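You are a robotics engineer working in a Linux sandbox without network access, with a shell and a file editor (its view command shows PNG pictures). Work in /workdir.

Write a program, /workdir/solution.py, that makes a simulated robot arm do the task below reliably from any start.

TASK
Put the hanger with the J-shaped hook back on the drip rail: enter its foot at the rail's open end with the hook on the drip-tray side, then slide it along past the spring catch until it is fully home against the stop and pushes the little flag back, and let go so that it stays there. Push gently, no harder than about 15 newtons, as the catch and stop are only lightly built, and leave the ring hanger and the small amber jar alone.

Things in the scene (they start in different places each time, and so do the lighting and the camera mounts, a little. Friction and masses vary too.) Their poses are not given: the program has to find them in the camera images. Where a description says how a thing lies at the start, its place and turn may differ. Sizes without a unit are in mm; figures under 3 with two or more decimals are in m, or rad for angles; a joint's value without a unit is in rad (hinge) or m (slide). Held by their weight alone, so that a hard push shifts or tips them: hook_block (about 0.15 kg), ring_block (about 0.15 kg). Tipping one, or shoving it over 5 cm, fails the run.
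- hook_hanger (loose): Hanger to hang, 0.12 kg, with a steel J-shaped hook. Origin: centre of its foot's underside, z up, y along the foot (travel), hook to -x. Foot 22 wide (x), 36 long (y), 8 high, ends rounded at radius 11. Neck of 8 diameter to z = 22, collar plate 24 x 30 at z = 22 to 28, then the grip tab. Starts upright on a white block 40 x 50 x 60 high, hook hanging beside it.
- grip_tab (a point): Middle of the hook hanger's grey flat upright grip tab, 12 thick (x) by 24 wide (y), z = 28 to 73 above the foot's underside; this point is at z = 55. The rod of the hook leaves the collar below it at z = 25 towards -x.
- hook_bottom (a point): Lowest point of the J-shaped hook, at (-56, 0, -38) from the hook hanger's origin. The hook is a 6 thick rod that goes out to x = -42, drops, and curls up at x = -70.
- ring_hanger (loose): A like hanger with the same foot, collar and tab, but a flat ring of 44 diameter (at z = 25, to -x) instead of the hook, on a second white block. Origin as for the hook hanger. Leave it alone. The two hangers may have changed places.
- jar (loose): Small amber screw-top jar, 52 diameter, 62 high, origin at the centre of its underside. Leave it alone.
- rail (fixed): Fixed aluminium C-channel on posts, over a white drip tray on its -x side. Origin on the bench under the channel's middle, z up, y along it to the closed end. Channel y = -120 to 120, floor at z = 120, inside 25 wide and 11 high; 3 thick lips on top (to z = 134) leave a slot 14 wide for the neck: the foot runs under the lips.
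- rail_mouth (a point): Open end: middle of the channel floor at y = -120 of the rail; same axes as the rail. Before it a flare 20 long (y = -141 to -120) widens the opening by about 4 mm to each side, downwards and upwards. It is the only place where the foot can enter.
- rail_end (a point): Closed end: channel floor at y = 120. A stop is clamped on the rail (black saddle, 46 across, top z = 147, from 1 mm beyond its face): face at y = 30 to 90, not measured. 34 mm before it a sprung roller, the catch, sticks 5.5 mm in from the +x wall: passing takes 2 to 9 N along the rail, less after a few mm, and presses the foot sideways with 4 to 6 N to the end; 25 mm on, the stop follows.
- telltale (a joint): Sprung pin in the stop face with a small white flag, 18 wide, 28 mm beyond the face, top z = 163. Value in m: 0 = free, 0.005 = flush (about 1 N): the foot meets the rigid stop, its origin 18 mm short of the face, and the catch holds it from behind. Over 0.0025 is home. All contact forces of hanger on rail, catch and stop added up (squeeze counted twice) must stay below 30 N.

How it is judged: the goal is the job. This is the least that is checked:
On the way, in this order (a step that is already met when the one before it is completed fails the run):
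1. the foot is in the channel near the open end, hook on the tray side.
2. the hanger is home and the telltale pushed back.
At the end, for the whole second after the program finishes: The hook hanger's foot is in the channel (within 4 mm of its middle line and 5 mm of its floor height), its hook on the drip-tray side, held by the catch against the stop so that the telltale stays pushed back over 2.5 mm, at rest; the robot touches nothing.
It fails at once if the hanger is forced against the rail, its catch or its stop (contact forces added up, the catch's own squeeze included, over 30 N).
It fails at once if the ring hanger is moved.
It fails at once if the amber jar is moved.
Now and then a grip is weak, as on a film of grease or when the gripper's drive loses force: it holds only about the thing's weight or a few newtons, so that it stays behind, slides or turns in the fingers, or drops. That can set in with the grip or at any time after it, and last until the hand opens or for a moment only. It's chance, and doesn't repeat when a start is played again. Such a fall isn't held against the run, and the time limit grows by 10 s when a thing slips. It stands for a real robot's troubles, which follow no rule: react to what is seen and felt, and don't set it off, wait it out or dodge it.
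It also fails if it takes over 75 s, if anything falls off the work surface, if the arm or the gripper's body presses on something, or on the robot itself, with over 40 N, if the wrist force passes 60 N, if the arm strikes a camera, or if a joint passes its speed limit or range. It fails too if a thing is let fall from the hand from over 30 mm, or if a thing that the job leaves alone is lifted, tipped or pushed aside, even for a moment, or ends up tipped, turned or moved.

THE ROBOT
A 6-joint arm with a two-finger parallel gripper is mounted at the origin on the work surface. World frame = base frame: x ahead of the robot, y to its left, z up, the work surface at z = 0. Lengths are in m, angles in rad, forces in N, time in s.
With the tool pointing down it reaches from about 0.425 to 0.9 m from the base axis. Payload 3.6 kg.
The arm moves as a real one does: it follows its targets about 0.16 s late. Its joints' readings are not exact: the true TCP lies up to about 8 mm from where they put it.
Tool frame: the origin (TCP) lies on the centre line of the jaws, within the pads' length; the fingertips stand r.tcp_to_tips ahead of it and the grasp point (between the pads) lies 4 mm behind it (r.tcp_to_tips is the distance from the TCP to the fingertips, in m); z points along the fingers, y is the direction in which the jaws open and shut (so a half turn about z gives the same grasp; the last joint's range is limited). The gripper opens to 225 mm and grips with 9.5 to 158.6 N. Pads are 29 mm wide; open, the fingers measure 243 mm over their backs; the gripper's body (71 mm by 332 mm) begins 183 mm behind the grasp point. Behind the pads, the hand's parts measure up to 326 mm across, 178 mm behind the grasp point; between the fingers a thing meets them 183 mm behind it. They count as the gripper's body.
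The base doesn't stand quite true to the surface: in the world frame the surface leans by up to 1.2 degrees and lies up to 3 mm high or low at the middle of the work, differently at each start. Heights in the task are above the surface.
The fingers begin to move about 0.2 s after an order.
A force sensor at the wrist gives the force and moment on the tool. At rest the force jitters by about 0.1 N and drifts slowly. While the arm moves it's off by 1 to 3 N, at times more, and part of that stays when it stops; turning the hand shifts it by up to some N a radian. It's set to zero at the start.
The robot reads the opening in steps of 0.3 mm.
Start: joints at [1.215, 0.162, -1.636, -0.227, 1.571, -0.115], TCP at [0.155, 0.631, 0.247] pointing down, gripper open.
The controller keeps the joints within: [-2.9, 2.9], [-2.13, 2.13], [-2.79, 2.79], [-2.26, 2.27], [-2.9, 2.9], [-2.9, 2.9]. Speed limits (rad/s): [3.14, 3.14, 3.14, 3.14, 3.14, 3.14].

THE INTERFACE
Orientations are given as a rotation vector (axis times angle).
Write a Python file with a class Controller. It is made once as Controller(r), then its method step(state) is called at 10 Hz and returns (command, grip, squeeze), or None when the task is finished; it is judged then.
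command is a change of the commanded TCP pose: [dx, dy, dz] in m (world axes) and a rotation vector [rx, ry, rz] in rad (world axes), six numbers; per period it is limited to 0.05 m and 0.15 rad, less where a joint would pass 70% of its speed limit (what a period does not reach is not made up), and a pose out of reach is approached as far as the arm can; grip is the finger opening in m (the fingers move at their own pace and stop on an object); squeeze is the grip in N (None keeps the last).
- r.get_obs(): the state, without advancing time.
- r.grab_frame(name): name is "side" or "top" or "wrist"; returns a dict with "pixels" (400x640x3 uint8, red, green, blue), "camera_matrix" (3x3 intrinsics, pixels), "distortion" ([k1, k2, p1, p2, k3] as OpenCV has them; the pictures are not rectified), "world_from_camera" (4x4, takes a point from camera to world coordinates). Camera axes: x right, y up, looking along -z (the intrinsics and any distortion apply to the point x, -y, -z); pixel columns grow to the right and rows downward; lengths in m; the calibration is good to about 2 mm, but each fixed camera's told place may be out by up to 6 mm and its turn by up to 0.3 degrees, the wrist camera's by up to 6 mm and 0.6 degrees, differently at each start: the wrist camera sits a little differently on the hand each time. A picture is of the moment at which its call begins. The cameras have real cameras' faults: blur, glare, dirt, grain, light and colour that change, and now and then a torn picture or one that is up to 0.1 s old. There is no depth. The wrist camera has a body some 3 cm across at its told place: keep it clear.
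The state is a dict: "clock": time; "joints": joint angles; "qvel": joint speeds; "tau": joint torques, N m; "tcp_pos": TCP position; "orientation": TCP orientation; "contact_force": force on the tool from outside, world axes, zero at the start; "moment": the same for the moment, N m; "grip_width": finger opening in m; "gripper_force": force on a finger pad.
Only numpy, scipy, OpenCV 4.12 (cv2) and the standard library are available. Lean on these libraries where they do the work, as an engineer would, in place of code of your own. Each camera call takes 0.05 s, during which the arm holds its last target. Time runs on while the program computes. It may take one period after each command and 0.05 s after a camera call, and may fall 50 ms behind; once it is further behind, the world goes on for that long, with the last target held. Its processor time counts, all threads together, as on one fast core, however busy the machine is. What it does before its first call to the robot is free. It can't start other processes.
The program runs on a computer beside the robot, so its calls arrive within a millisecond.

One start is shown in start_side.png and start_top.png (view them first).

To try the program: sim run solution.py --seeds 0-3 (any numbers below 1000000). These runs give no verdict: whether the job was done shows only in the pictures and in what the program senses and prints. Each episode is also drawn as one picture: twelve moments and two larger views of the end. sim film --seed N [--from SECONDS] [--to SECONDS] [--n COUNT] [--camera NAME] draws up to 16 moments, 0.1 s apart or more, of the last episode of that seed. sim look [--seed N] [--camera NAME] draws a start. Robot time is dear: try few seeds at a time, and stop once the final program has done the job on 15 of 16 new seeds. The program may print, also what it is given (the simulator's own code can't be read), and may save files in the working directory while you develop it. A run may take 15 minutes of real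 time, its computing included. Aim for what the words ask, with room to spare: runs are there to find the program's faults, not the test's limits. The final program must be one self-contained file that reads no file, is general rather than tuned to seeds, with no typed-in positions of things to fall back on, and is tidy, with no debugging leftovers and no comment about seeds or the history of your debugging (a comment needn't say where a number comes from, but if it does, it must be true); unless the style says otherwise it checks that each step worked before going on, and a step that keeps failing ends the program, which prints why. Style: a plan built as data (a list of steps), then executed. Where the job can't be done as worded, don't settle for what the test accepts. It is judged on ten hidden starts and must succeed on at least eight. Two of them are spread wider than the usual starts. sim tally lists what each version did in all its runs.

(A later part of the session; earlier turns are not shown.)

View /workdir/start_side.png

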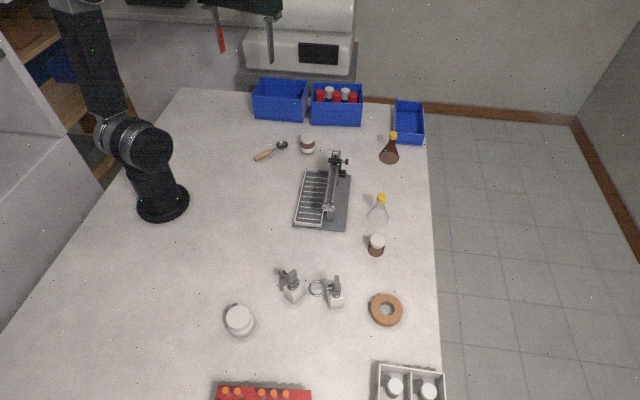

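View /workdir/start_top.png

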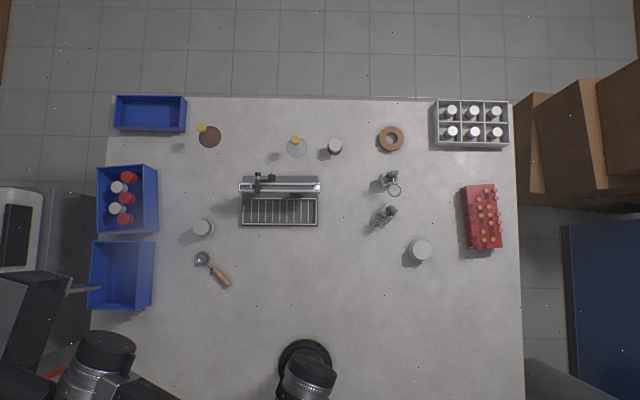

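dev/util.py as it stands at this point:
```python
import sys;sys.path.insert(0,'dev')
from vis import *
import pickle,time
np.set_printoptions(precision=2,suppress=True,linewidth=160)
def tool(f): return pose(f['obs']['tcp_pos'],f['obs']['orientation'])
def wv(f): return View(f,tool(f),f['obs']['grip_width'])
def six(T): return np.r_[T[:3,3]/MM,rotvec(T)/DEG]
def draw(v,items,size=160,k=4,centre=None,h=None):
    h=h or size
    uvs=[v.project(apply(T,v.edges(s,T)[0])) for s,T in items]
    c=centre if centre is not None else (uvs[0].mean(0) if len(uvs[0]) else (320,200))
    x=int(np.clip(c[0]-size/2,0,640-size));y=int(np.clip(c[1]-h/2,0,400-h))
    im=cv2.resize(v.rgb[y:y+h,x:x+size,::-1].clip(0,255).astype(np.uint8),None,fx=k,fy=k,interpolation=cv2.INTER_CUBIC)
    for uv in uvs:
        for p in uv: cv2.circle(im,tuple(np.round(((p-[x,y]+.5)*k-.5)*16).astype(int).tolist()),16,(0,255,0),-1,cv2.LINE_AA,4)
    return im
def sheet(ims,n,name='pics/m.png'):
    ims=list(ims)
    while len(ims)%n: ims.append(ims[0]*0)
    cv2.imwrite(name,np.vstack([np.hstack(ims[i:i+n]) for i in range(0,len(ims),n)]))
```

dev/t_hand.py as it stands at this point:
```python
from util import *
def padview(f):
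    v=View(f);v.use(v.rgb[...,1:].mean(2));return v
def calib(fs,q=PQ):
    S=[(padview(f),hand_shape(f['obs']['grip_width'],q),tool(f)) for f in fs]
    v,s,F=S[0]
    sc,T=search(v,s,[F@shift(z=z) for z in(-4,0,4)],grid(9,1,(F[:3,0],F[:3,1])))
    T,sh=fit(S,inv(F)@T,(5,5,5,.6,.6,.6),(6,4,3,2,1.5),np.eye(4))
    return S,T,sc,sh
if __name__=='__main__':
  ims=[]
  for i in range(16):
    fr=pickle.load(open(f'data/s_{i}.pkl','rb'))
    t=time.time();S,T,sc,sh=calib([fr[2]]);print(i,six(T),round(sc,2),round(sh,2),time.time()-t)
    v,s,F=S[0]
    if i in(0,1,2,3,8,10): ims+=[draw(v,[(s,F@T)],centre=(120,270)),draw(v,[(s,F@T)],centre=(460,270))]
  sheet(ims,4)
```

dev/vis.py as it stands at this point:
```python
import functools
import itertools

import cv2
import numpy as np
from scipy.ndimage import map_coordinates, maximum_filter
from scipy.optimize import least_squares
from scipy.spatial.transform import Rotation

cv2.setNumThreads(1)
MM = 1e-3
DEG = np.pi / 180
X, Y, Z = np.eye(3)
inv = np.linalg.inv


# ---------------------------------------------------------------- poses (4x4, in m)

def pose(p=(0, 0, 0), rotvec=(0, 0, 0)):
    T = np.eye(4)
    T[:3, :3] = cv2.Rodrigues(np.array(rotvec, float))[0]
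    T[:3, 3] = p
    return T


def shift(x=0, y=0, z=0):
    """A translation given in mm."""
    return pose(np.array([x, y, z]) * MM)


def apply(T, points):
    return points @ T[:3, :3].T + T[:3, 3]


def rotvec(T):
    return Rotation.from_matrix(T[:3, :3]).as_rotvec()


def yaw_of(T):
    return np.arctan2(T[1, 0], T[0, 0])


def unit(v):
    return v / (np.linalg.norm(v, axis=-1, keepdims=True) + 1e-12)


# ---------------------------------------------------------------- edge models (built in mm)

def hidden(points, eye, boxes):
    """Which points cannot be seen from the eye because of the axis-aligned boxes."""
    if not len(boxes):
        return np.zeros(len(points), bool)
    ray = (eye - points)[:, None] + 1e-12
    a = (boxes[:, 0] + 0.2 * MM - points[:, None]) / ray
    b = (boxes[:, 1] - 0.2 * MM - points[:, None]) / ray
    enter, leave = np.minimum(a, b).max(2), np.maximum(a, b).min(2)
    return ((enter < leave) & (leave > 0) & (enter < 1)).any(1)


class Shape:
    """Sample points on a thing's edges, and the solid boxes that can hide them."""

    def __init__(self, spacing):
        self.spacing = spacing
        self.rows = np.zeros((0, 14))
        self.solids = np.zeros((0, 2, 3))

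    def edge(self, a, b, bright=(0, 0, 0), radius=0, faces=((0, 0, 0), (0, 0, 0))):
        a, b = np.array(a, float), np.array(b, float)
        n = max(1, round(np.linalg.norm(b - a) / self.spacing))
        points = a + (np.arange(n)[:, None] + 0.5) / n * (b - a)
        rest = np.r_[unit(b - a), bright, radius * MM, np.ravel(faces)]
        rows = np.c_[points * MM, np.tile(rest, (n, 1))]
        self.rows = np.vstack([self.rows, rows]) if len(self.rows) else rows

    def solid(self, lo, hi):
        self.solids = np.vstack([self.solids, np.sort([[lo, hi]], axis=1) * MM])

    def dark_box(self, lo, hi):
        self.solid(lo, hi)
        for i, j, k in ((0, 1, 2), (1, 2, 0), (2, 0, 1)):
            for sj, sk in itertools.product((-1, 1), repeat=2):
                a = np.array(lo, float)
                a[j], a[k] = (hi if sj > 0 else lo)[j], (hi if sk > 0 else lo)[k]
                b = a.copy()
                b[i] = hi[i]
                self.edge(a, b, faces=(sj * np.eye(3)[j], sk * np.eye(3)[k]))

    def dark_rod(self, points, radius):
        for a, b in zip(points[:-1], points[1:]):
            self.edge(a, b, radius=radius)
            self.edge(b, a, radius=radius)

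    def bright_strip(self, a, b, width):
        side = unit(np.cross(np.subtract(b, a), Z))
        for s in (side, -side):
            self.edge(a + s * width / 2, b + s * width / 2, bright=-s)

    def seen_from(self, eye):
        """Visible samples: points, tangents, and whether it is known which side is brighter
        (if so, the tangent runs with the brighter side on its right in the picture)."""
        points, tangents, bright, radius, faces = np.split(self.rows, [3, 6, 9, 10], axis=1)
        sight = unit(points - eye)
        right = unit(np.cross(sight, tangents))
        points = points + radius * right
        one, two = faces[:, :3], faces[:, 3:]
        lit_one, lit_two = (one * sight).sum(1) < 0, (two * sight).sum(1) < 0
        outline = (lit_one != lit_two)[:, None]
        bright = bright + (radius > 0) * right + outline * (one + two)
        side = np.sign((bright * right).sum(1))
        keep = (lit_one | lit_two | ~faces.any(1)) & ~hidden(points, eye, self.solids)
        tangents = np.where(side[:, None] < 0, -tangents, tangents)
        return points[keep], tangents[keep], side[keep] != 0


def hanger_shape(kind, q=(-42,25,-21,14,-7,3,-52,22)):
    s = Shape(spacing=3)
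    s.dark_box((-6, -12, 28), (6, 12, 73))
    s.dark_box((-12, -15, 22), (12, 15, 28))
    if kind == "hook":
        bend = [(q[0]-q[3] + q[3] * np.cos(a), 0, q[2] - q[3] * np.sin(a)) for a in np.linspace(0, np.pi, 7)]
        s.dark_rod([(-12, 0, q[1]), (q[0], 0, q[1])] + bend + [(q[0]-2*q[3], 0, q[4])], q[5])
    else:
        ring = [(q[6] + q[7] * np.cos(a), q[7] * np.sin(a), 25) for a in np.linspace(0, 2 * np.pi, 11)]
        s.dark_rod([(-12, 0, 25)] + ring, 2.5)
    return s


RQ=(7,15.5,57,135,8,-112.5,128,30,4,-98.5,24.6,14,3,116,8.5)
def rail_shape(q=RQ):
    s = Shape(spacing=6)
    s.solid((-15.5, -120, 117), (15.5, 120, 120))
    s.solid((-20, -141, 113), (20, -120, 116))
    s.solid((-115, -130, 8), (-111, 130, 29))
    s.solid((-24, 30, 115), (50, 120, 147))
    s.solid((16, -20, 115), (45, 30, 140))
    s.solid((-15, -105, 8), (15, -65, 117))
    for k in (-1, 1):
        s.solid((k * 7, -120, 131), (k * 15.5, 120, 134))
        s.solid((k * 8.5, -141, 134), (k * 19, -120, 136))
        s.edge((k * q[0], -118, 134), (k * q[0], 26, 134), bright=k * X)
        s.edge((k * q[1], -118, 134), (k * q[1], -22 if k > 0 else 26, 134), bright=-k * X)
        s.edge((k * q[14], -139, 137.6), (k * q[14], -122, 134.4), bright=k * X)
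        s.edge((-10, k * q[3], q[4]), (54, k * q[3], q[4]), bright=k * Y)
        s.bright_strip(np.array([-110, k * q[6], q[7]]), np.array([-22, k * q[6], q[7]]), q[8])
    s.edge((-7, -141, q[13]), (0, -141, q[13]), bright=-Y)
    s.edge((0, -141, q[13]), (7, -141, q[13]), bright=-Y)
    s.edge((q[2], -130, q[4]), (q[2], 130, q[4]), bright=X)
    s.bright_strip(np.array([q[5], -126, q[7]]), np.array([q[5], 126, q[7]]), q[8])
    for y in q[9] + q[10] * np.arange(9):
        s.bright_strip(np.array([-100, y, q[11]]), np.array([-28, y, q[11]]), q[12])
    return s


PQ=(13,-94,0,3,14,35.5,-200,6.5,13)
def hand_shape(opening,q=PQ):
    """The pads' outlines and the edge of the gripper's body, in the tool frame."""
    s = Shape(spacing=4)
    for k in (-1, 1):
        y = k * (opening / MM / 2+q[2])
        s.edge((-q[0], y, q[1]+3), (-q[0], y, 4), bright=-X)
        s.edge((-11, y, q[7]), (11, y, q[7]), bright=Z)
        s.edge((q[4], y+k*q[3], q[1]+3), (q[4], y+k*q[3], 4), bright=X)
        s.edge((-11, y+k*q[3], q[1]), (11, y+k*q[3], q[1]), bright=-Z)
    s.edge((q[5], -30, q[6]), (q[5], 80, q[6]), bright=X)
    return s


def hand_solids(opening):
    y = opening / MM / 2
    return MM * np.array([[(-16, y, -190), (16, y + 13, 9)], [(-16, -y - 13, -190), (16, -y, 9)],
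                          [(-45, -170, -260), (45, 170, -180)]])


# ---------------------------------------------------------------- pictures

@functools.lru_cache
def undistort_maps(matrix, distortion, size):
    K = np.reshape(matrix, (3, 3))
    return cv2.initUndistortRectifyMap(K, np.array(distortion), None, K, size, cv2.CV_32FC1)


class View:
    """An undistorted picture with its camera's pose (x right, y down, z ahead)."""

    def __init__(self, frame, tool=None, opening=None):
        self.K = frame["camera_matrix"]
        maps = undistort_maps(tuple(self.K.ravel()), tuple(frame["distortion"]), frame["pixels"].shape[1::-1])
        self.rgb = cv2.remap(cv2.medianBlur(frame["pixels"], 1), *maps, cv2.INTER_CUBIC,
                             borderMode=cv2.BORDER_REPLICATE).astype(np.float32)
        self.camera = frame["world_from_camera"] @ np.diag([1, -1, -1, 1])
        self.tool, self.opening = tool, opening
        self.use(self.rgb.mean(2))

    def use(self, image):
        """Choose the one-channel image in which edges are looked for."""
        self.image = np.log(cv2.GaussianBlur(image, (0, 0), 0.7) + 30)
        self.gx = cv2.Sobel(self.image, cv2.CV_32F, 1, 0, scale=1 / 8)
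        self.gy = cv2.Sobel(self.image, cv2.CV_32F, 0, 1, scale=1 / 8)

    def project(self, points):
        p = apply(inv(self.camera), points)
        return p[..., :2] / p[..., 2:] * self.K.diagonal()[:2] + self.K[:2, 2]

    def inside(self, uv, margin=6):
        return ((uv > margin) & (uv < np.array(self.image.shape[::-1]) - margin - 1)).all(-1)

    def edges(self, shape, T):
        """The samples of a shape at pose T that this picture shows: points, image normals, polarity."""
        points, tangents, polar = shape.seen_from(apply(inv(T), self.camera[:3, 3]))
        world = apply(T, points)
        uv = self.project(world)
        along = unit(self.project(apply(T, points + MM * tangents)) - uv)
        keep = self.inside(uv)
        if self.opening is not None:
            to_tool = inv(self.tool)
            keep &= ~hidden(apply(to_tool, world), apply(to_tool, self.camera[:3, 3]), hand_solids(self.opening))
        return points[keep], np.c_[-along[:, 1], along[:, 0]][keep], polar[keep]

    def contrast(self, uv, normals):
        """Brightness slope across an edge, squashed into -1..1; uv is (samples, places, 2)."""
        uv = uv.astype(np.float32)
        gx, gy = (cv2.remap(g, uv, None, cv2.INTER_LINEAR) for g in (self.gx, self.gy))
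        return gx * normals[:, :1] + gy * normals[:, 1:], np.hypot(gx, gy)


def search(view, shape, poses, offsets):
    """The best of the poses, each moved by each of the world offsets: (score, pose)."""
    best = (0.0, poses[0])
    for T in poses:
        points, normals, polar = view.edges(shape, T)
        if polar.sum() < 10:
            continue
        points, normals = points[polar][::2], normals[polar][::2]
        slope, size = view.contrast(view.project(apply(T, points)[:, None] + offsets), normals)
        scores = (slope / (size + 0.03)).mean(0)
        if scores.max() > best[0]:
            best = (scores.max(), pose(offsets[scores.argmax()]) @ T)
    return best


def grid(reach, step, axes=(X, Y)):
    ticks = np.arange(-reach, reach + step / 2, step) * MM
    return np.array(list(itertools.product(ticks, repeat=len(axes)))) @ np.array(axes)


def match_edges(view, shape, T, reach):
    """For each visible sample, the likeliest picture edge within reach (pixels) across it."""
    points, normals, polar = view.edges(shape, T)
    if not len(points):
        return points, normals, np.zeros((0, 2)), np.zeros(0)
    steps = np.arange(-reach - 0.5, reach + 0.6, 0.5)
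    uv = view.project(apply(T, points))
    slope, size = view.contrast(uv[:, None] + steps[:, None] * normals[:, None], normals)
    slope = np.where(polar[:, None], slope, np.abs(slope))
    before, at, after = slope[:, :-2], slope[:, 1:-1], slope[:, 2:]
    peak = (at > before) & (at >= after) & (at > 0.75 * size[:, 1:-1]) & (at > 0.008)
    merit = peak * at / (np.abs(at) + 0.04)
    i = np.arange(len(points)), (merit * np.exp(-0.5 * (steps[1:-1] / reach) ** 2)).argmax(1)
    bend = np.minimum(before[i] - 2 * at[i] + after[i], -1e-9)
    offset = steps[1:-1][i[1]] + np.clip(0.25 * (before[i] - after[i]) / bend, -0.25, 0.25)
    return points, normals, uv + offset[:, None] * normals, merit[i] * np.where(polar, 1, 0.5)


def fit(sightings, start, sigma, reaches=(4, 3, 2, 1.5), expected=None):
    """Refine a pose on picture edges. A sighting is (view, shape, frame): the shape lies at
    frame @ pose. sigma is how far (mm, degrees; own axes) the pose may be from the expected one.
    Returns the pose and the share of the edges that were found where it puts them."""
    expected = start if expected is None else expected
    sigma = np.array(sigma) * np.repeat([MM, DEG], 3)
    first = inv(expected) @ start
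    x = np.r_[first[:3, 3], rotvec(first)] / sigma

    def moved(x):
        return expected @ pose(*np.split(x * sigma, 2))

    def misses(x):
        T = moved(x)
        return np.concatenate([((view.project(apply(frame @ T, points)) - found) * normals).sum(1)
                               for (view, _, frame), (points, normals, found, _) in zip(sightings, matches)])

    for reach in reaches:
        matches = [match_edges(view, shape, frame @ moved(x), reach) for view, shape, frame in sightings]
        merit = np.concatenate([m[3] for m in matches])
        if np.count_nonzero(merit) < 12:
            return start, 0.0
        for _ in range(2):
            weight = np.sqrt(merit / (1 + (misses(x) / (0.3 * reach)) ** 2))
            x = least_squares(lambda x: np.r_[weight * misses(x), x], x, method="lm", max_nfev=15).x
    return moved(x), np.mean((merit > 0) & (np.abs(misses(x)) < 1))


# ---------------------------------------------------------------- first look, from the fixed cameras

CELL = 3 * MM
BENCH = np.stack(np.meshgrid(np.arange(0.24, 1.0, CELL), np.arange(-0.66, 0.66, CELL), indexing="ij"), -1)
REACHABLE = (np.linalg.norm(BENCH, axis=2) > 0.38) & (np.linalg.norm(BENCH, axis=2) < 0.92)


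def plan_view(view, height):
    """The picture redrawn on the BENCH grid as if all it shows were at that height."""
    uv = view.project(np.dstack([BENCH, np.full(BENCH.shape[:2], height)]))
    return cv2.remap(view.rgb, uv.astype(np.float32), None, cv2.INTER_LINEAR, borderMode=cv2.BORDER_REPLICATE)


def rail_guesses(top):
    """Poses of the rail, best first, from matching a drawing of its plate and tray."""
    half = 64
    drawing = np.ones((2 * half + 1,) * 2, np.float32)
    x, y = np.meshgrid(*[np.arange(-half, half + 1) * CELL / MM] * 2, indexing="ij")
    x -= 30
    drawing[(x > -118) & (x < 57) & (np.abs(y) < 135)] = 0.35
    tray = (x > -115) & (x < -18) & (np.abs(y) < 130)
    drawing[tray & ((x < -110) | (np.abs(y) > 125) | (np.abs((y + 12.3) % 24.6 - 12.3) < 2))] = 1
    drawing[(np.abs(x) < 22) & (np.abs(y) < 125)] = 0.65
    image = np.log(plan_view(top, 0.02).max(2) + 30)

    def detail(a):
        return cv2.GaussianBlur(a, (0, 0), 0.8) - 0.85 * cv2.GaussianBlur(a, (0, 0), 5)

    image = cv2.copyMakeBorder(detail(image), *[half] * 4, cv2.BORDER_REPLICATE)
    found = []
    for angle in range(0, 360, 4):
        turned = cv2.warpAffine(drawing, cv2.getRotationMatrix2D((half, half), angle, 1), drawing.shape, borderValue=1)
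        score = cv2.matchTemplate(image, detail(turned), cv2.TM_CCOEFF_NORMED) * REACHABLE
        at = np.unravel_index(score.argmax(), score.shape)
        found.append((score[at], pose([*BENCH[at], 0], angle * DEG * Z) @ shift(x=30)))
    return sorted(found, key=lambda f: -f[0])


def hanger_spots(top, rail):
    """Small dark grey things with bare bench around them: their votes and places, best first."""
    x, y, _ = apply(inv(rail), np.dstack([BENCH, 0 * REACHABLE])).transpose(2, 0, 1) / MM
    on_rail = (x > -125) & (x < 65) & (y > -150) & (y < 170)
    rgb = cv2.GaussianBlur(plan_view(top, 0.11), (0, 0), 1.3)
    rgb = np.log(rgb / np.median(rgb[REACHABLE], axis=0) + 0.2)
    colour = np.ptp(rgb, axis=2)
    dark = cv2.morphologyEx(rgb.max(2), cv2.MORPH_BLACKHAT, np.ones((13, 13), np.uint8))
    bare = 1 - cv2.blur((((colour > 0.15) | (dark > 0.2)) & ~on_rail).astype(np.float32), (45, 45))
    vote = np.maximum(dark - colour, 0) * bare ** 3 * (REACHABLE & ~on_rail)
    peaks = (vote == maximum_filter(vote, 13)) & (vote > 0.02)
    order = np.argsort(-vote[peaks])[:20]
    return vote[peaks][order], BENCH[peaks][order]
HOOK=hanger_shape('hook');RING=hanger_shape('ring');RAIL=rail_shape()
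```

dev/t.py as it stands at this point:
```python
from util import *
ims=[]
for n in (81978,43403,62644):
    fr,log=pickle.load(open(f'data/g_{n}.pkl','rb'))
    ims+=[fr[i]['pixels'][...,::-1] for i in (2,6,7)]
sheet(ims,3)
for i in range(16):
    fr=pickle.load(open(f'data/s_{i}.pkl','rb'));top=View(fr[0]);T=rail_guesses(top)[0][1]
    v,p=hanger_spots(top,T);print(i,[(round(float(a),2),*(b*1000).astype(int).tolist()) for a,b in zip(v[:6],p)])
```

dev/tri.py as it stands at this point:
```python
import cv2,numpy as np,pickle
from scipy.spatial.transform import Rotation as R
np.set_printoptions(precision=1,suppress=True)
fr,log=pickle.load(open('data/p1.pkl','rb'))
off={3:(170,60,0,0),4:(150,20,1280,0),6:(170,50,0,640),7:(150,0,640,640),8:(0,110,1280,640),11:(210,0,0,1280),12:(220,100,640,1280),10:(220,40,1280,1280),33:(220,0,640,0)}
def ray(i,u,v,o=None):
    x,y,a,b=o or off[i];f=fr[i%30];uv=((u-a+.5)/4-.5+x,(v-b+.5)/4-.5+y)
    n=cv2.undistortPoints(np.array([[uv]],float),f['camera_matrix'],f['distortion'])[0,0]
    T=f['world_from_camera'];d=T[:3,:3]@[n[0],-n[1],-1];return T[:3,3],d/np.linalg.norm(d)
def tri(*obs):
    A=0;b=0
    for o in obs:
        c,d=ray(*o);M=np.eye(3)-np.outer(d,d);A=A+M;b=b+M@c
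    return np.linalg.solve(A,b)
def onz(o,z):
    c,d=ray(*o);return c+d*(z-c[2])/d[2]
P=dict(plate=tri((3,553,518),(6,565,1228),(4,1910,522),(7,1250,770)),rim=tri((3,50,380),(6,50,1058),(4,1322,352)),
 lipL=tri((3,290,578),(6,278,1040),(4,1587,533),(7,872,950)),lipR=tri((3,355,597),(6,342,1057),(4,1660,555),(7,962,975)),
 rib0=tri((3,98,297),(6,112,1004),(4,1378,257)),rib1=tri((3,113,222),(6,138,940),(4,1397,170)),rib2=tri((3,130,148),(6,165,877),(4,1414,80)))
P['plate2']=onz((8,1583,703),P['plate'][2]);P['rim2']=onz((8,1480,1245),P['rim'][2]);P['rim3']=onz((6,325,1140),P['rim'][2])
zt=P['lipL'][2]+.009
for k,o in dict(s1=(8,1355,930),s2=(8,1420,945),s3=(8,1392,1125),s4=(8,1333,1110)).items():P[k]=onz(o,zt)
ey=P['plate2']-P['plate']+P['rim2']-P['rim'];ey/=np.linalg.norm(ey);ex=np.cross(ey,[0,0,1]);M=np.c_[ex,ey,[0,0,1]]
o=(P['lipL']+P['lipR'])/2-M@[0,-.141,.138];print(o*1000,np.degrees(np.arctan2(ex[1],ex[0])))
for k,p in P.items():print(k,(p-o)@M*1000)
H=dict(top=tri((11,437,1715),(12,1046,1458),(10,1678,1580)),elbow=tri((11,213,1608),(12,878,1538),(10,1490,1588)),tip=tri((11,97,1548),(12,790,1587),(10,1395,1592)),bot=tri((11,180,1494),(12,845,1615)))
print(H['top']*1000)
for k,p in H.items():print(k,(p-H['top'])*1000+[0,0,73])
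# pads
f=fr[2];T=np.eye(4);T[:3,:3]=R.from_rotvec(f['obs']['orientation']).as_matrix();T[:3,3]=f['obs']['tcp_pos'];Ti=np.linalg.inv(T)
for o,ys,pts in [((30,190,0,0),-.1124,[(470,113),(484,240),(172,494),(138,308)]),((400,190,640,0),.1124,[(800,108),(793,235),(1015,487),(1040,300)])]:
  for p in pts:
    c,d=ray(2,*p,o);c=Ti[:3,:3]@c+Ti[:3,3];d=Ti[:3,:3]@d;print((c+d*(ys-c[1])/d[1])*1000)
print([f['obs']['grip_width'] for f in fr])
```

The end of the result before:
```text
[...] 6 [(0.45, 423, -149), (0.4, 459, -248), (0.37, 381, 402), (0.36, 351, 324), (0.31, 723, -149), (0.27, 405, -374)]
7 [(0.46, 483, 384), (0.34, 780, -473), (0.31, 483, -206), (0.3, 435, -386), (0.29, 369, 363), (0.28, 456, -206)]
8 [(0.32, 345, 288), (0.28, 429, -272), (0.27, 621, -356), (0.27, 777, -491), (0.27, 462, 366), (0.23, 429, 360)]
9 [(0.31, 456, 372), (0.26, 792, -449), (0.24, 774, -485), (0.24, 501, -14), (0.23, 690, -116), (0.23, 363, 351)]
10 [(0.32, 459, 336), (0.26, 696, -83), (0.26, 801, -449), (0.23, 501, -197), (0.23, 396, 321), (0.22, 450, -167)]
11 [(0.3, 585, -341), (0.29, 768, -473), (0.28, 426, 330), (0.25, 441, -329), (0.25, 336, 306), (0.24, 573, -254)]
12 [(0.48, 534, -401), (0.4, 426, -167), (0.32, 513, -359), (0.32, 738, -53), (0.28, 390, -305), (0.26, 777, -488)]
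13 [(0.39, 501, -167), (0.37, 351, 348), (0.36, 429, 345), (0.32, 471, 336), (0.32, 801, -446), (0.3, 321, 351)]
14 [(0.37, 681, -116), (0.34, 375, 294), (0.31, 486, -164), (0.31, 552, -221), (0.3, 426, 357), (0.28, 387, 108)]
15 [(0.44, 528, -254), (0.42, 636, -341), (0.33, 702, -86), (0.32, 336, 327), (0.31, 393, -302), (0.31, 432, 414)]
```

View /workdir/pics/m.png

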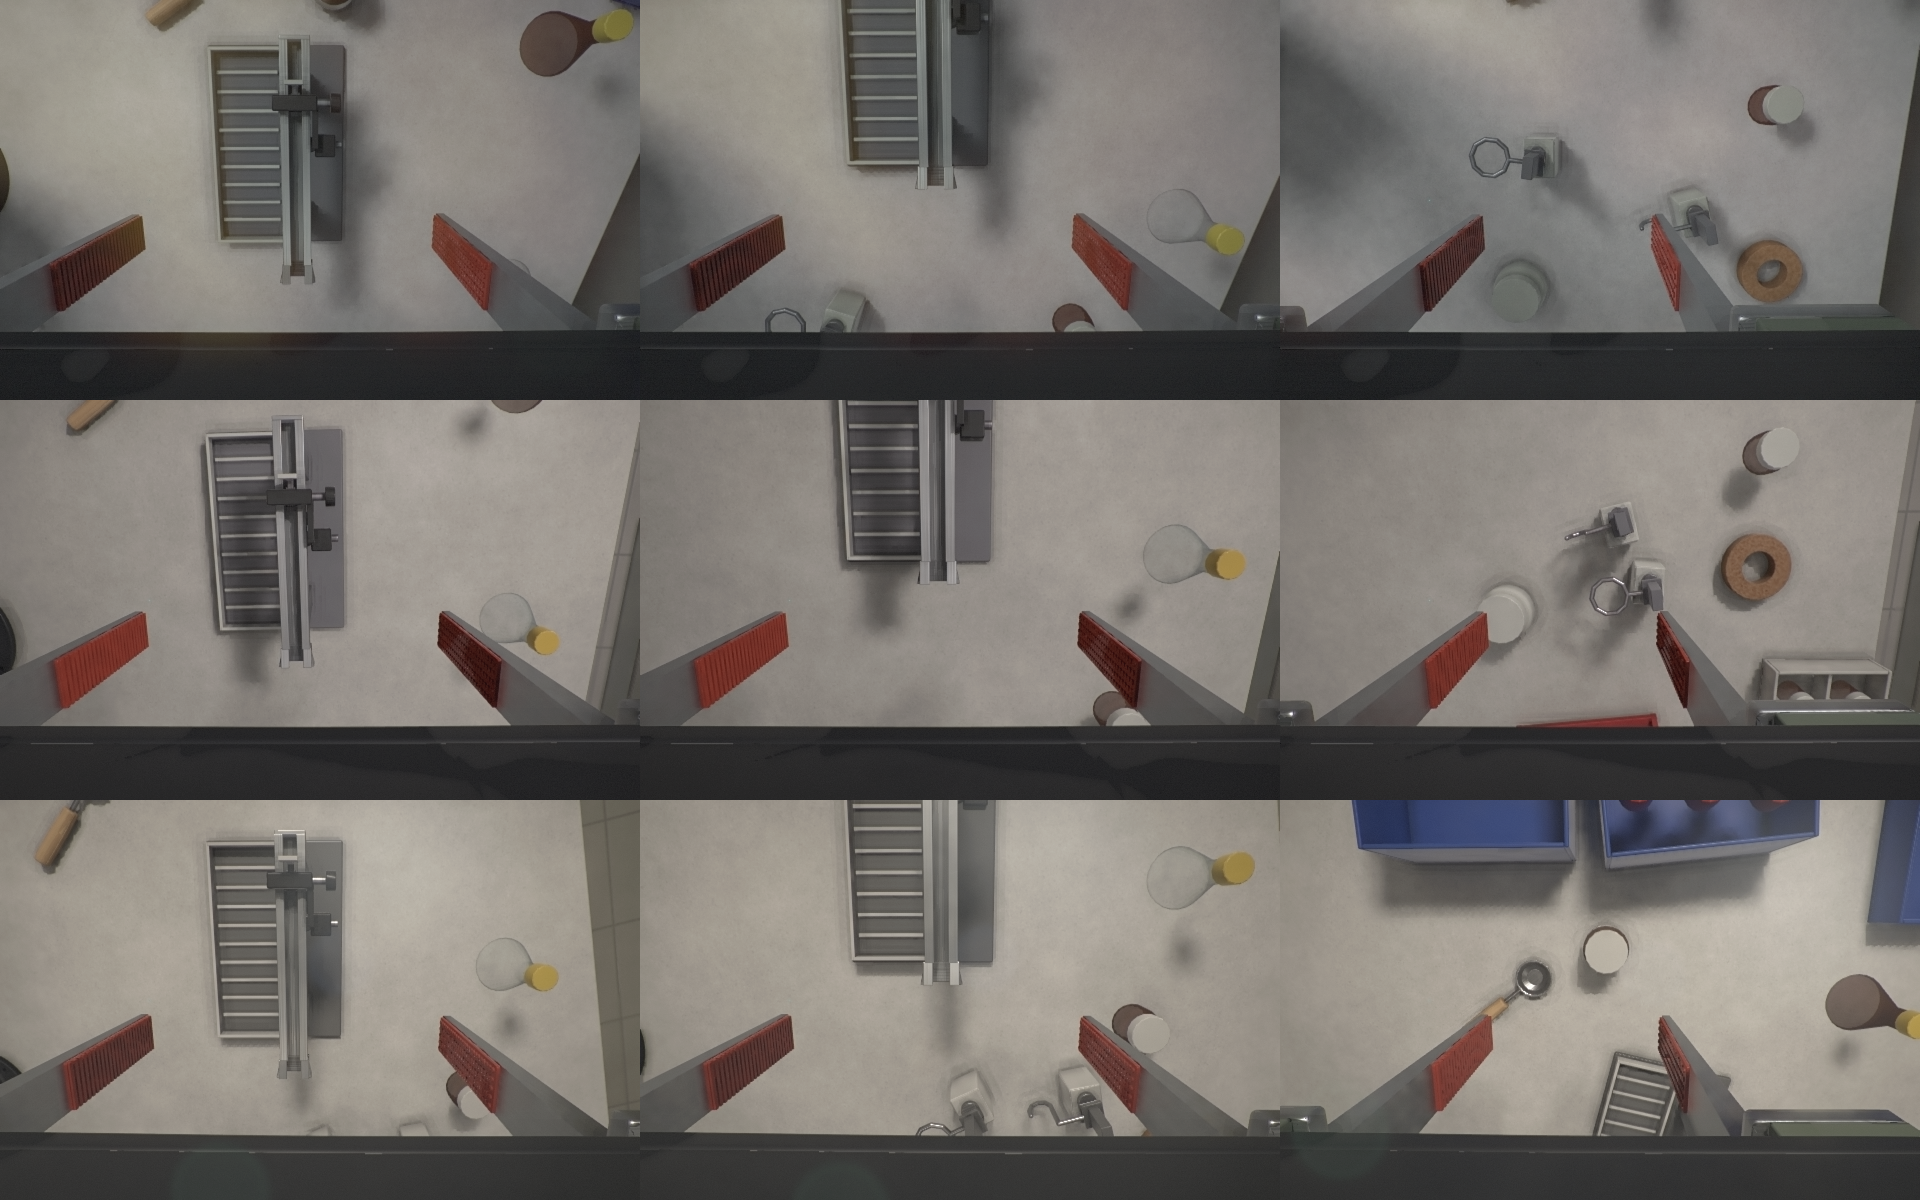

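```bash
cd /workdir; python3 - <<'E'
s=open('dev/vis.py').read()
i=s.index('def hanger_spots')
s=s[:i]+'''def hanger_spots(top, side, rail):
    """Where both fixed cameras see a small dark grey thing at tab height, with bare bench
    around it: votes and places, best first."""
    x, y, _ = apply(inv(rail), np.dstack([BENCH, 0 * REACHABLE])).transpose(2, 0, 1) / MM
    on_rail = (x > -125) & (x < 65) & (y > -150) & (y < 170)
    votes = []
    for view in (top, side):
        rgb = cv2.GaussianBlur(plan_view(view, 0.1), (0, 0), 1.3)
        rgb = np.log(rgb / np.median(rgb[REACHABLE], axis=0) + 0.2)
        colour = np.ptp(rgb - cv2.blur(rgb, (61, 61)), axis=2)
        dark = cv2.morphologyEx(rgb.max(2), cv2.MORPH_BLACKHAT, np.ones((15, 15), np.uint8))
        clutter = ((colour > 0.2) | (dark > 0.25)) & ~on_rail
        bare = 1 - cv2.blur(clutter.astype(np.float32), (45, 45))
        votes.append(np.maximum(dark - colour, 0) * bare ** 3)
    vote = np.sqrt(votes[0] * (maximum_filter(votes[1], 7) + 0.02)) * (REACHABLE & ~on_rail)
    peaks = (vote == maximum_filter(vote, 13)) & (vote > 0.02)
    order = np.argsort(-vote[peaks])[:20]
    return vote[peaks][order], BENCH[peaks][order]
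HOOK=hanger_shape('hook');RING=hanger_shape('ring');RAIL=rail_shape()
'''
s=s.replace('''        tangents = np.where(side[:, None] < 0, -tangents, tangents)
''','''        keep &= np.abs((sight * tangents).sum(1)) < 0.95
        side[outline[:, 0] & hidden(points + sight, points, self.solids)] = 0
        tangents = np.where(side[:, None] < 0, -tangents, tangents)
''')
s=s.replace('''        points, normals = points[polar][::2], normals[polar][::2]
''','''        points, normals = points[polar], normals[polar]
''').replace("(slope / (size + 0.03)).mean(0)","(slope / (size + 0.03)).sum(0) / (len(points) + 25)")
open('dev/vis.py','w').write(s)
E
cat > dev/t.py <<'E'
from util import *
from t_hand import calib
for i in range(16):
    fr=pickle.load(open(f'data/s_{i}.pkl','rb'));top=View(fr[0]);T=rail_guesses(top)[0][1]
    v,p=hanger_spots(top,View(fr[1]),T);print(i,[(round(float(a),2),*(b*1000).astype(int).tolist()) for a,b in zip(v[:6],p)])
ims=[]
fr0,_=pickle.load(open('data/p1.pkl','rb'))
for f,ps in [(pickle.load(open(f'data/g_81978.pkl','rb'))[0][7],[(441,-191),(621,-264),(693,-117),(414,-330),(420,-387)]),(pickle.load(open(f'data/g_43403.pkl','rb'))[0][7],[(555,-252),(591,-336),(711,-168),(393,-399)]),(fr0[11],[(537,-170),(594,-296)]),(fr0[9],[(537,-170),(594,-296)])]:
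    v=wv(f)
    for p in ps:
        P=[pose([p[0]*MM,p[1]*MM,.06],a*DEG*Z) for a in range(0,360,6)];t=time.time()
        a=search(v,HOOK,P,grid(21,1.5));b=search(v,RING,P,grid(21,1.5));print(p,round(a[0],2),round(b[0],2),six(a[1])[[0,1,5]],six(b[1])[[0,1,5]],time.time()-t)
        if max(a[0],b[0])>.3: ims+=[draw(v,[(HOOK,a[1])],110),draw(v,[(RING,b[1])],110)]
sheet(ims,4)
E
OMP_NUM_THREADS=1 python3 dev/t.py
```

View /workdir/pics/m.png

```text
0 [(0.4, 537, -170), (0.32, 594, -296), (0.25, 573, -251), (0.25, 780, -473), (0.23, 744, -197), (0.2, 477, -425)]
1 [(0.47, 639, -227), (0.46, 498, -203), (0.3, 819, 324), (0.28, 786, -467), (0.24, 498, -80), (0.22, 438, 363)]
2 [(0.44, 555, -254), (0.4, 594, -338), (0.26, 378, 249), (0.22, 423, 396), (0.21, 720, -194), (0.21, 435, -41)]
3 [(0.39, 441, -191), (0.37, 432, -167), (0.32, 627, -266), (0.25, 777, -479), (0.15, 366, -191), (0.15, 765, 357)]
4 [(0.26, 555, -167), (0.23, 774, -494), (0.23, 777, -470), (0.21, 600, -332), (0.2, 810, 297), (0.2, 627, -149)]
5 [(0.34, 411, -257), (0.32, 636, -311), (0.24, 609, 9), (0.23, 597, 54), (0.22, 435, 357), (0.21, 774, -470)]
6 [(0.42, 423, -149), (0.39, 459, -251), (0.23, 351, 330), (0.22, 426, -248), (0.18, 426, 333), (0.18, 747, -497)]
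7 [(0.36, 483, -206), (0.34, 576, -317), (0.32, 783, -476), (0.32, 456, -206), (0.23, 441, -419), (0.19, 525, -320)]
8 [(0.37, 777, -491), (0.36, 429, -275), (0.35, 630, -356), (0.21, 462, -347), (0.17, 795, 309), (0.14, 576, -347)]
9 [(0.39, 651, -335), (0.3, 780, -467), (0.29, 771, 318), (0.25, 462, 378), (0.25, 522, -89), (0.23, 756, -152)]
10 [(0.35, 627, -257), (0.33, 501, -200), (0.29, 768, 288), (0.24, 474, -416), (0.24, 483, 336), (0.23, 786, -467)]
11 [(0.31, 591, -347), (0.26, 576, -260), (0.24, 777, -473), (0.15, 816, 351), (0.12, 771, 15), (0.12, 648, -329)]
12 [(0.43, 534, -404), (0.37, 426, -170), (0.24, 777, -491), (0.19, 735, -80), (0.15, 435, -344), (0.15, 816, 348)]
13 [(0.45, 501, -170), (0.34, 618, -323), (0.29, 468, 336), (0.23, 588, -11), (0.23, 786, -467), (0.22, 756, -137)]
14 [(0.3, 549, -245), (0.27, 489, -176), (0.26, 516, -221), (0.2, 750, -500), (0.2, 753, -527), (0.19, 411, 198)]
15 [(0.45, 648, -353), (0.37, 528, -260), (0.21, 753, -476), (0.21, 774, -494), (0.21, 753, -497), (0.21, 753, -527)]
(441, -191) 0.3 0.51 [ 430.5 -191.   -18. ] [ 432. -191.   -6.] 0.9242024421691895
(621, -264) 0.28 0.26 [ 631.5 -267.    12. ] [ 625.5 -259.5   84. ] 0.7392432689666748
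(693, -117) 0.31 0.16 [ 672.  -133.5  168. ] [ 676.5 -117.   120. ] 1.1718456745147705
(414, -330) 0.2 0.17 [ 414. -348.  -12.] [ 412.5 -324.    84. ] 0.36919093132019043
(420, -387) 0.17 0.27 [ 441. -381.  -48.] [ 403.5 -385.5  -96. ] 0.08358168601989746
(555, -252) 0.31 0.18 [ 564.  -244.5   12. ] [ 562.5 -244.5  102. ] 0.803180456161499
(591, -336) 0.31 0.26 [ 601.5 -318.     0. ] [ 603. -330.    0.] 0.7372028827667236
(711, -168) 0.32 0.21 [ 699.  -187.5 -168. ] [ 703.5 -180.   -90. ] 1.0782856941223145
(393, -399) 0.32 0.23 [ 402.  -397.5 -156. ] [ 388.5 -378.     6. ] 0.36608123779296875
(537, -170) 0.43 0.2 [ 540. -170.    0.] [ 540.  -168.5    6. ] 0.9590151309967041
(594, -296) 0.28 0.43 [ 598.5 -291.5   12. ] [ 598.5 -291.5    6. ] 1.1261155605316162
(537, -170) 0.41 0.2 [ 540.  -168.5    0. ] [ 538.5 -168.5    6. ] 0.7957828044891357
(594, -296) 0.32 0.36 [ 598.5 -287.    12. ] [ 600. -296.    6.] 0.8398430347442627
```

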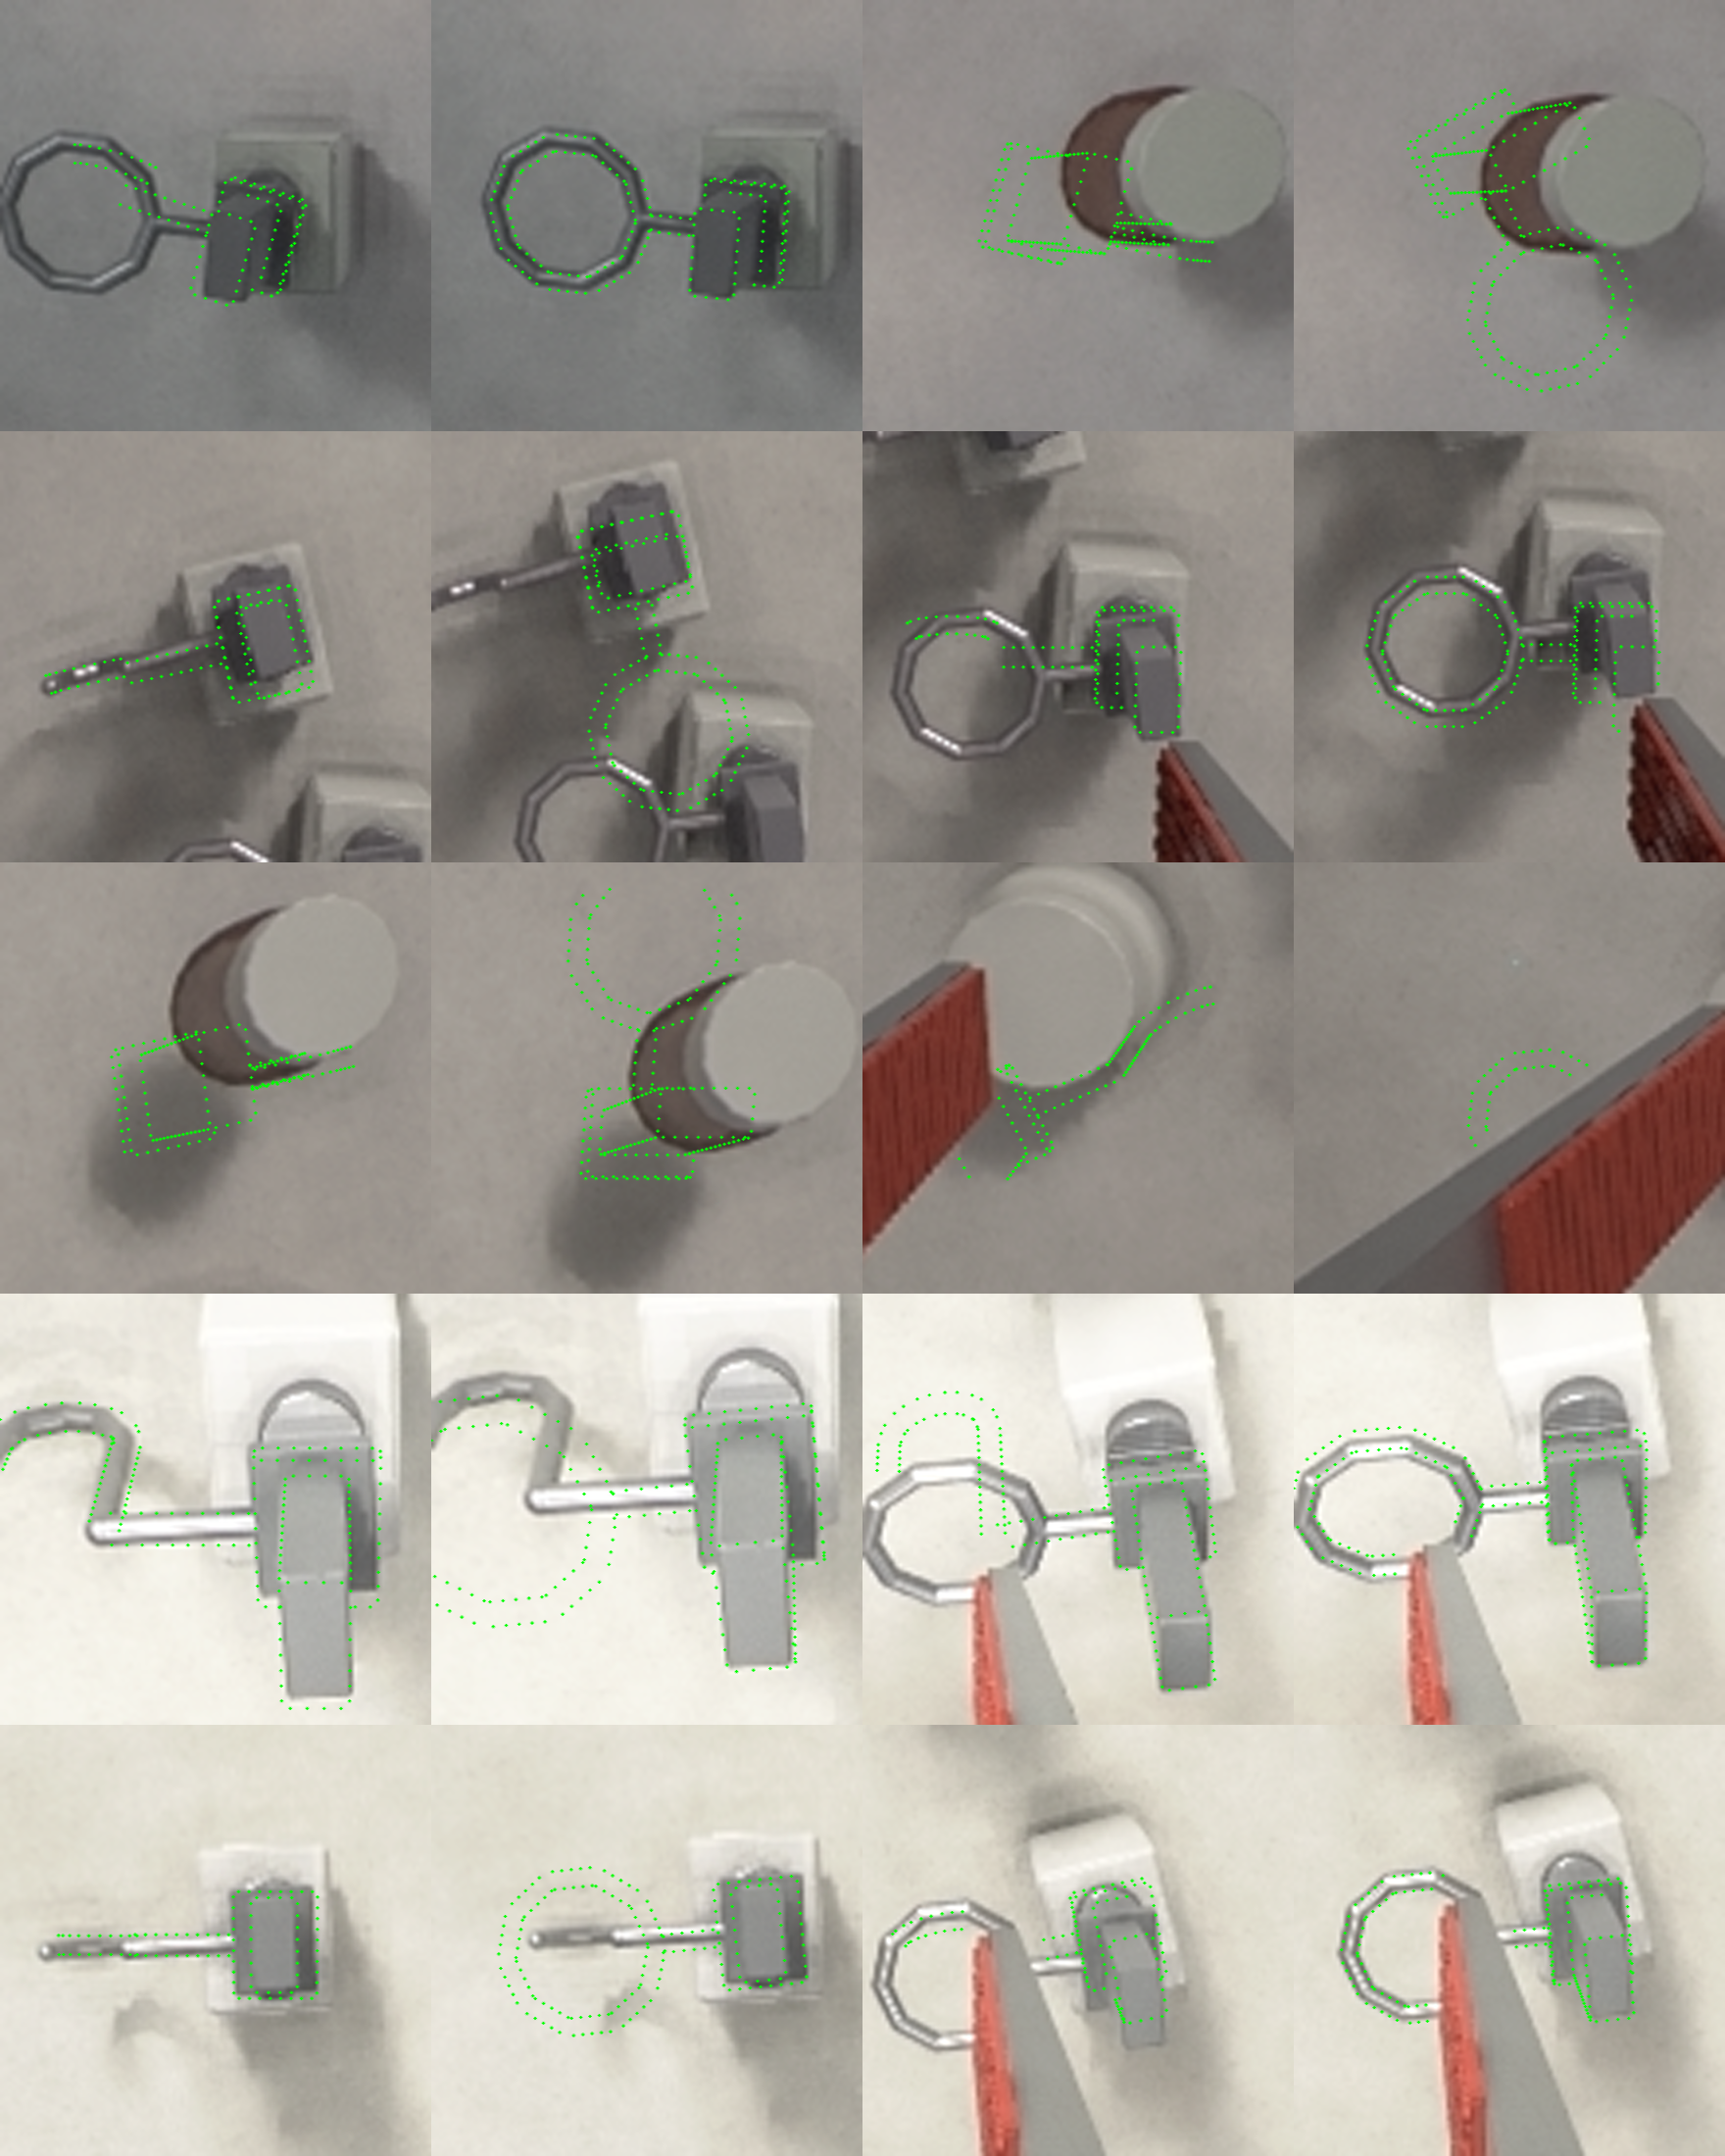

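```bash
cd /workdir; python3 - <<'E'
s=open('dev/vis.py').read()
i=s.index('PQ=');j=s.index('def hand_solids')
s=s[:i]+'''PQ=(13,-96,0.01,3,14,6.5, 13,-93,0.01,3,14,6.5, 35.5,-200)
def hand_shape(opening,Q=PQ):
    """The pads' outlines and the edge of the gripper's body, in the tool frame."""
    s = Shape(spacing=4)
    for k,q in ((-1,Q[:6]), (1,Q[6:12])):
        y = k * (opening / MM / 2+q[2])
        s.edge((-q[0], y, -88), (-q[0], y, 4), bright=-X)
        s.edge((-10, y, q[5]), (10, y, q[5]), bright=Z)
        s.edge((q[4], y+k*q[3], -88), (q[4], y+k*q[3], 4), bright=X)
        s.edge((-10, y+k*q[3], q[1]), (10, y+k*q[3], q[1]), bright=-Z)
    s.edge((Q[12], -30, Q[13]), (Q[12], 80, Q[13]), bright=X)
    return s


'''+s[j:]
s=s.replace('''        slope, size = view.contrast(view.project(apply(T, points)[:, None] + offsets), normals)
''','''        near = view.project(apply(T, points)[:, None] + np.vstack([0 * X, np.eye(3) * MM])).astype(np.float32)
        uv = near[:, :1] + (offsets / MM).astype(np.float32) @ (near[:, 1:] - near[:, :1])
        slope, size = view.contrast(uv, normals.astype(np.float32))
''').replace("np.hypot(gx, gy)","cv2.magnitude(gx, gy)")
open('dev/vis.py','w').write(s)
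E
cat > dev/ba.py <<'E'
from util import *
from scipy.spatial import cKDTree
def ba(groups,q,qs,sig,iters=6,reach=2):
    """groups: list of [T, [(view, maker(q), frame)], expected]"""
    q=np.array(q,float);q0=q.copy();n=len(q);qs=np.array(qs,float);sg=np.array(sig)*np.repeat([MM,DEG],3)
    for it in range(iters):
        rows=[];rs=[];N=n+6*len(groups);allr=[]
        for gi,g in enumerate(groups):
            T=g[0]
            for v,mk,F in g[1]:
                P,nr,found,m=match_edges(v,mk(q),F@T,reach)
                if not len(P): continue
                def res(P,T): return ((v.project(apply(F@T,P))-found)*nr).sum(1)
                r=res(P,T);J=np.zeros((len(P),N))
                for k in range(n):
                    d=q.copy();d[k]+=.01;P2,n2,_=v.edges(mk(d),F@T)
                    dist,ix=cKDTree(np.c_[P2,n2*1e-3]).query(np.c_[P,nr*1e-3]);J[:,k]=np.where(dist<3e-4,(res(P2[ix],T)-r)/.01,0)
                for k in range(6):
                    e=np.zeros(6);e[k]=sg[k]*1e-3;J[:,n+6*gi+k]=(res(P,T@pose(e[:3],e[3:]))-r)/1e-3
                w=np.sqrt(m/(1+(r/.5)**2));rows.append(J*w[:,None]);rs.append(r*w);allr.append(np.abs(r[m>0]))
            J=np.zeros((6,N));J[:,n+6*gi:n+6*gi+6]=np.eye(6);E=inv(g[2])@T;rows.append(J);rs.append(np.r_[E[:3,3],rotvec(E)]/sg)
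        J=np.zeros((n,N));J[:,:n]=np.diag(1/qs);rows.append(J);rs.append((q-q0)/qs)
        J=np.vstack(rows);d=-np.linalg.lstsq(J,np.concatenate(rs),rcond=None)[0];q+=d[:n]
        for gi,g in enumerate(groups):
            e=d[n+6*gi:n+6*gi+6]*sg;g[0]=g[0]@pose(e[:3],e[3:])
        print(it,q,np.median(np.concatenate(allr)).round(3))
    print('sd',np.sqrt(np.diag(np.linalg.inv(J.T@J))[:n])*.5)
    return q
E
cat > dev/ba_hand.py <<'E'
from ba import *
from t_hand import calib
import glob
sets=[[pickle.load(open(f'data/s_{i}.pkl','rb'))[2]] for i in range(5,16)]
fr,_=pickle.load(open('data/p1.pkl','rb'));sets.append([fr[i] for i in (2,3,4,9,10,14)])
for n in glob.glob('data/g_*'):
    fr,_=pickle.load(open(n,'rb'));sets.append([fr[i] for i in (1,3,6,7,8,10,11)])
G=[]
for fs in sets:
    S,T,sc,sh=calib(fs)
    G.append([T,[(v,(lambda q,o=f['obs']['grip_width']:hand_shape(o,q)),F) for (v,s,F),f in zip(S,fs)],np.eye(4)])
q=ba(G,PQ,[1,5,.3,2,1,1]*2+[10,10],(3,3,3,.35,.35,.35))
A=np.array([six(g[0]) for g in G]);print(A,A.mean(0))
for fs in sets[-5:]:
    print([six(calib([f],q)[1]) for f in fs[:3]],six(calib(fs,q)[1]),sep='\n')
E
OMP_NUM_THREADS=1 python3 dev/ba_hand.py
```

```text
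0 [  13.27  -95.77   -0.05    2.63   14.24    6.15   12.69  -93.89    0.09    2.63   14.43    5.52   34.38 -195.84] 0.287
1 [  13.37  -95.67   -0.05    2.54   14.31    6.22   12.63  -94.47    0.08    2.45   14.6     5.16   34.3  -195.25] 0.22
2 [  13.41  -95.71   -0.04    2.47   14.36    6.2    12.63  -94.74    0.08    2.38   14.66    5.05   34.4  -195.29] 0.2
3 [  13.45  -95.79   -0.04    2.42   14.38    6.17   12.66  -94.91    0.07    2.35   14.65    4.99   34.36 -195.25] 0.188
4 [  13.47  -95.86   -0.04    2.4    14.41    6.15   12.66  -95.03    0.07    2.33   14.67    4.92   34.32 -195.16] 0.186
5 [  13.45  -95.91   -0.04    2.38   14.44    6.13   12.65  -95.09    0.07    2.32   14.69    4.89   34.49 -195.38] 0.183
sd [0.21 0.29 0.1  0.07 0.21 0.29 0.21 0.29 0.1  0.04 0.21 0.3  1.13 1.92]
[[ 6.39  2.23  3.4  -0.    0.33  0.13]
 [ 0.35 -0.08 -1.73  0.01 -0.23 -0.38]
 [ 0.71  2.2  -4.15  0.07  0.02 -0.39]
 [-0.06 -0.54 -1.33 -0.18 -0.01  0.18]
 [-1.64 -3.29  2.58  0.24  0.09 -0.28]
 [ 2.34  3.76 -2.01 -0.01  0.32 -0.02]
 [-2.9   3.99  2.1  -0.24  0.07  0.04]
 [ 3.14 -0.21 -4.65  0.15 -0.07 -0.05]
 [ 2.34  4.65 -3.2  -0.29  0.33 -0.08]
 [-0.64  1.78 -1.69  0.1   0.12 -0.17]
 [ 0.99 -4.95 -4.51  0.18 -0.43 -0.09]
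 [-1.77  1.69 -2.68  0.57 -0.06 -0.28]
 [ 2.34  0.91  3.91  0.15 -0.17 -0.45]
 [ 1.44  0.6  -3.37  0.26 -0.12 -0.17]
 [-2.54  2.43  0.49 -0.23  0.03  0.14]
 [-1.26 -3.26 -1.33  0.2  -0.1  -0.24]] [ 0.58  0.74 -1.14  0.06  0.01 -0.13]
[array([-1.79,  1.76, -2.17,  0.66,  0.02, -0.19]), array([-1.79,  1.69, -2.89,  0.58, -0.1 , -0.27]), array([-1.75,  1.74, -2.94,  0.56, -0.1 , -0.29])]
[-1.78  1.69 -2.81  0.58 -0.08 -0.27]
[array([ 2.36,  0.94,  4.  ,  0.16, -0.14, -0.42]), array([ 2.33,  0.94,  3.91,  0.16, -0.16, -0.44]), array([ 2.32,  0.97,  3.99,  0.2 , -0.15, -0.4 ])]
[ 2.34  0.91  3.93  0.15 -0.16 -0.46]
[array([ 1.48,  0.47, -3.44,  0.16, -0.12, -0.23]), array([ 1.47,  0.44, -3.52,  0.14, -0.13, -0.25]), array([ 1.45,  0.47, -3.52,  0.15, -0.14, -0.23])]
[ 1.44  0.6  -3.39  0.26 -0.12 -0.17]
[array([-2.55,  2.34,  0.01, -0.24, -0.05,  0.13]), array([-2.58,  2.3 , -0.1 , -0.27, -0.08,  0.11]), array([-2.55,  2.33,  0.02, -0.26, -0.05,  0.12])]
[-2.55  2.44  0.43 -0.23  0.02  0.14]
[array([-1.29, -3.17, -1.32,  0.29, -0.11, -0.16]), array([-1.31, -3.15, -1.34,  0.31, -0.12, -0.15]), array([-1.27, -3.18, -1.3 ,  0.31, -0.1 , -0.15])]
[-1.26 -3.26 -1.34  0.2  -0.11 -0.23]
```

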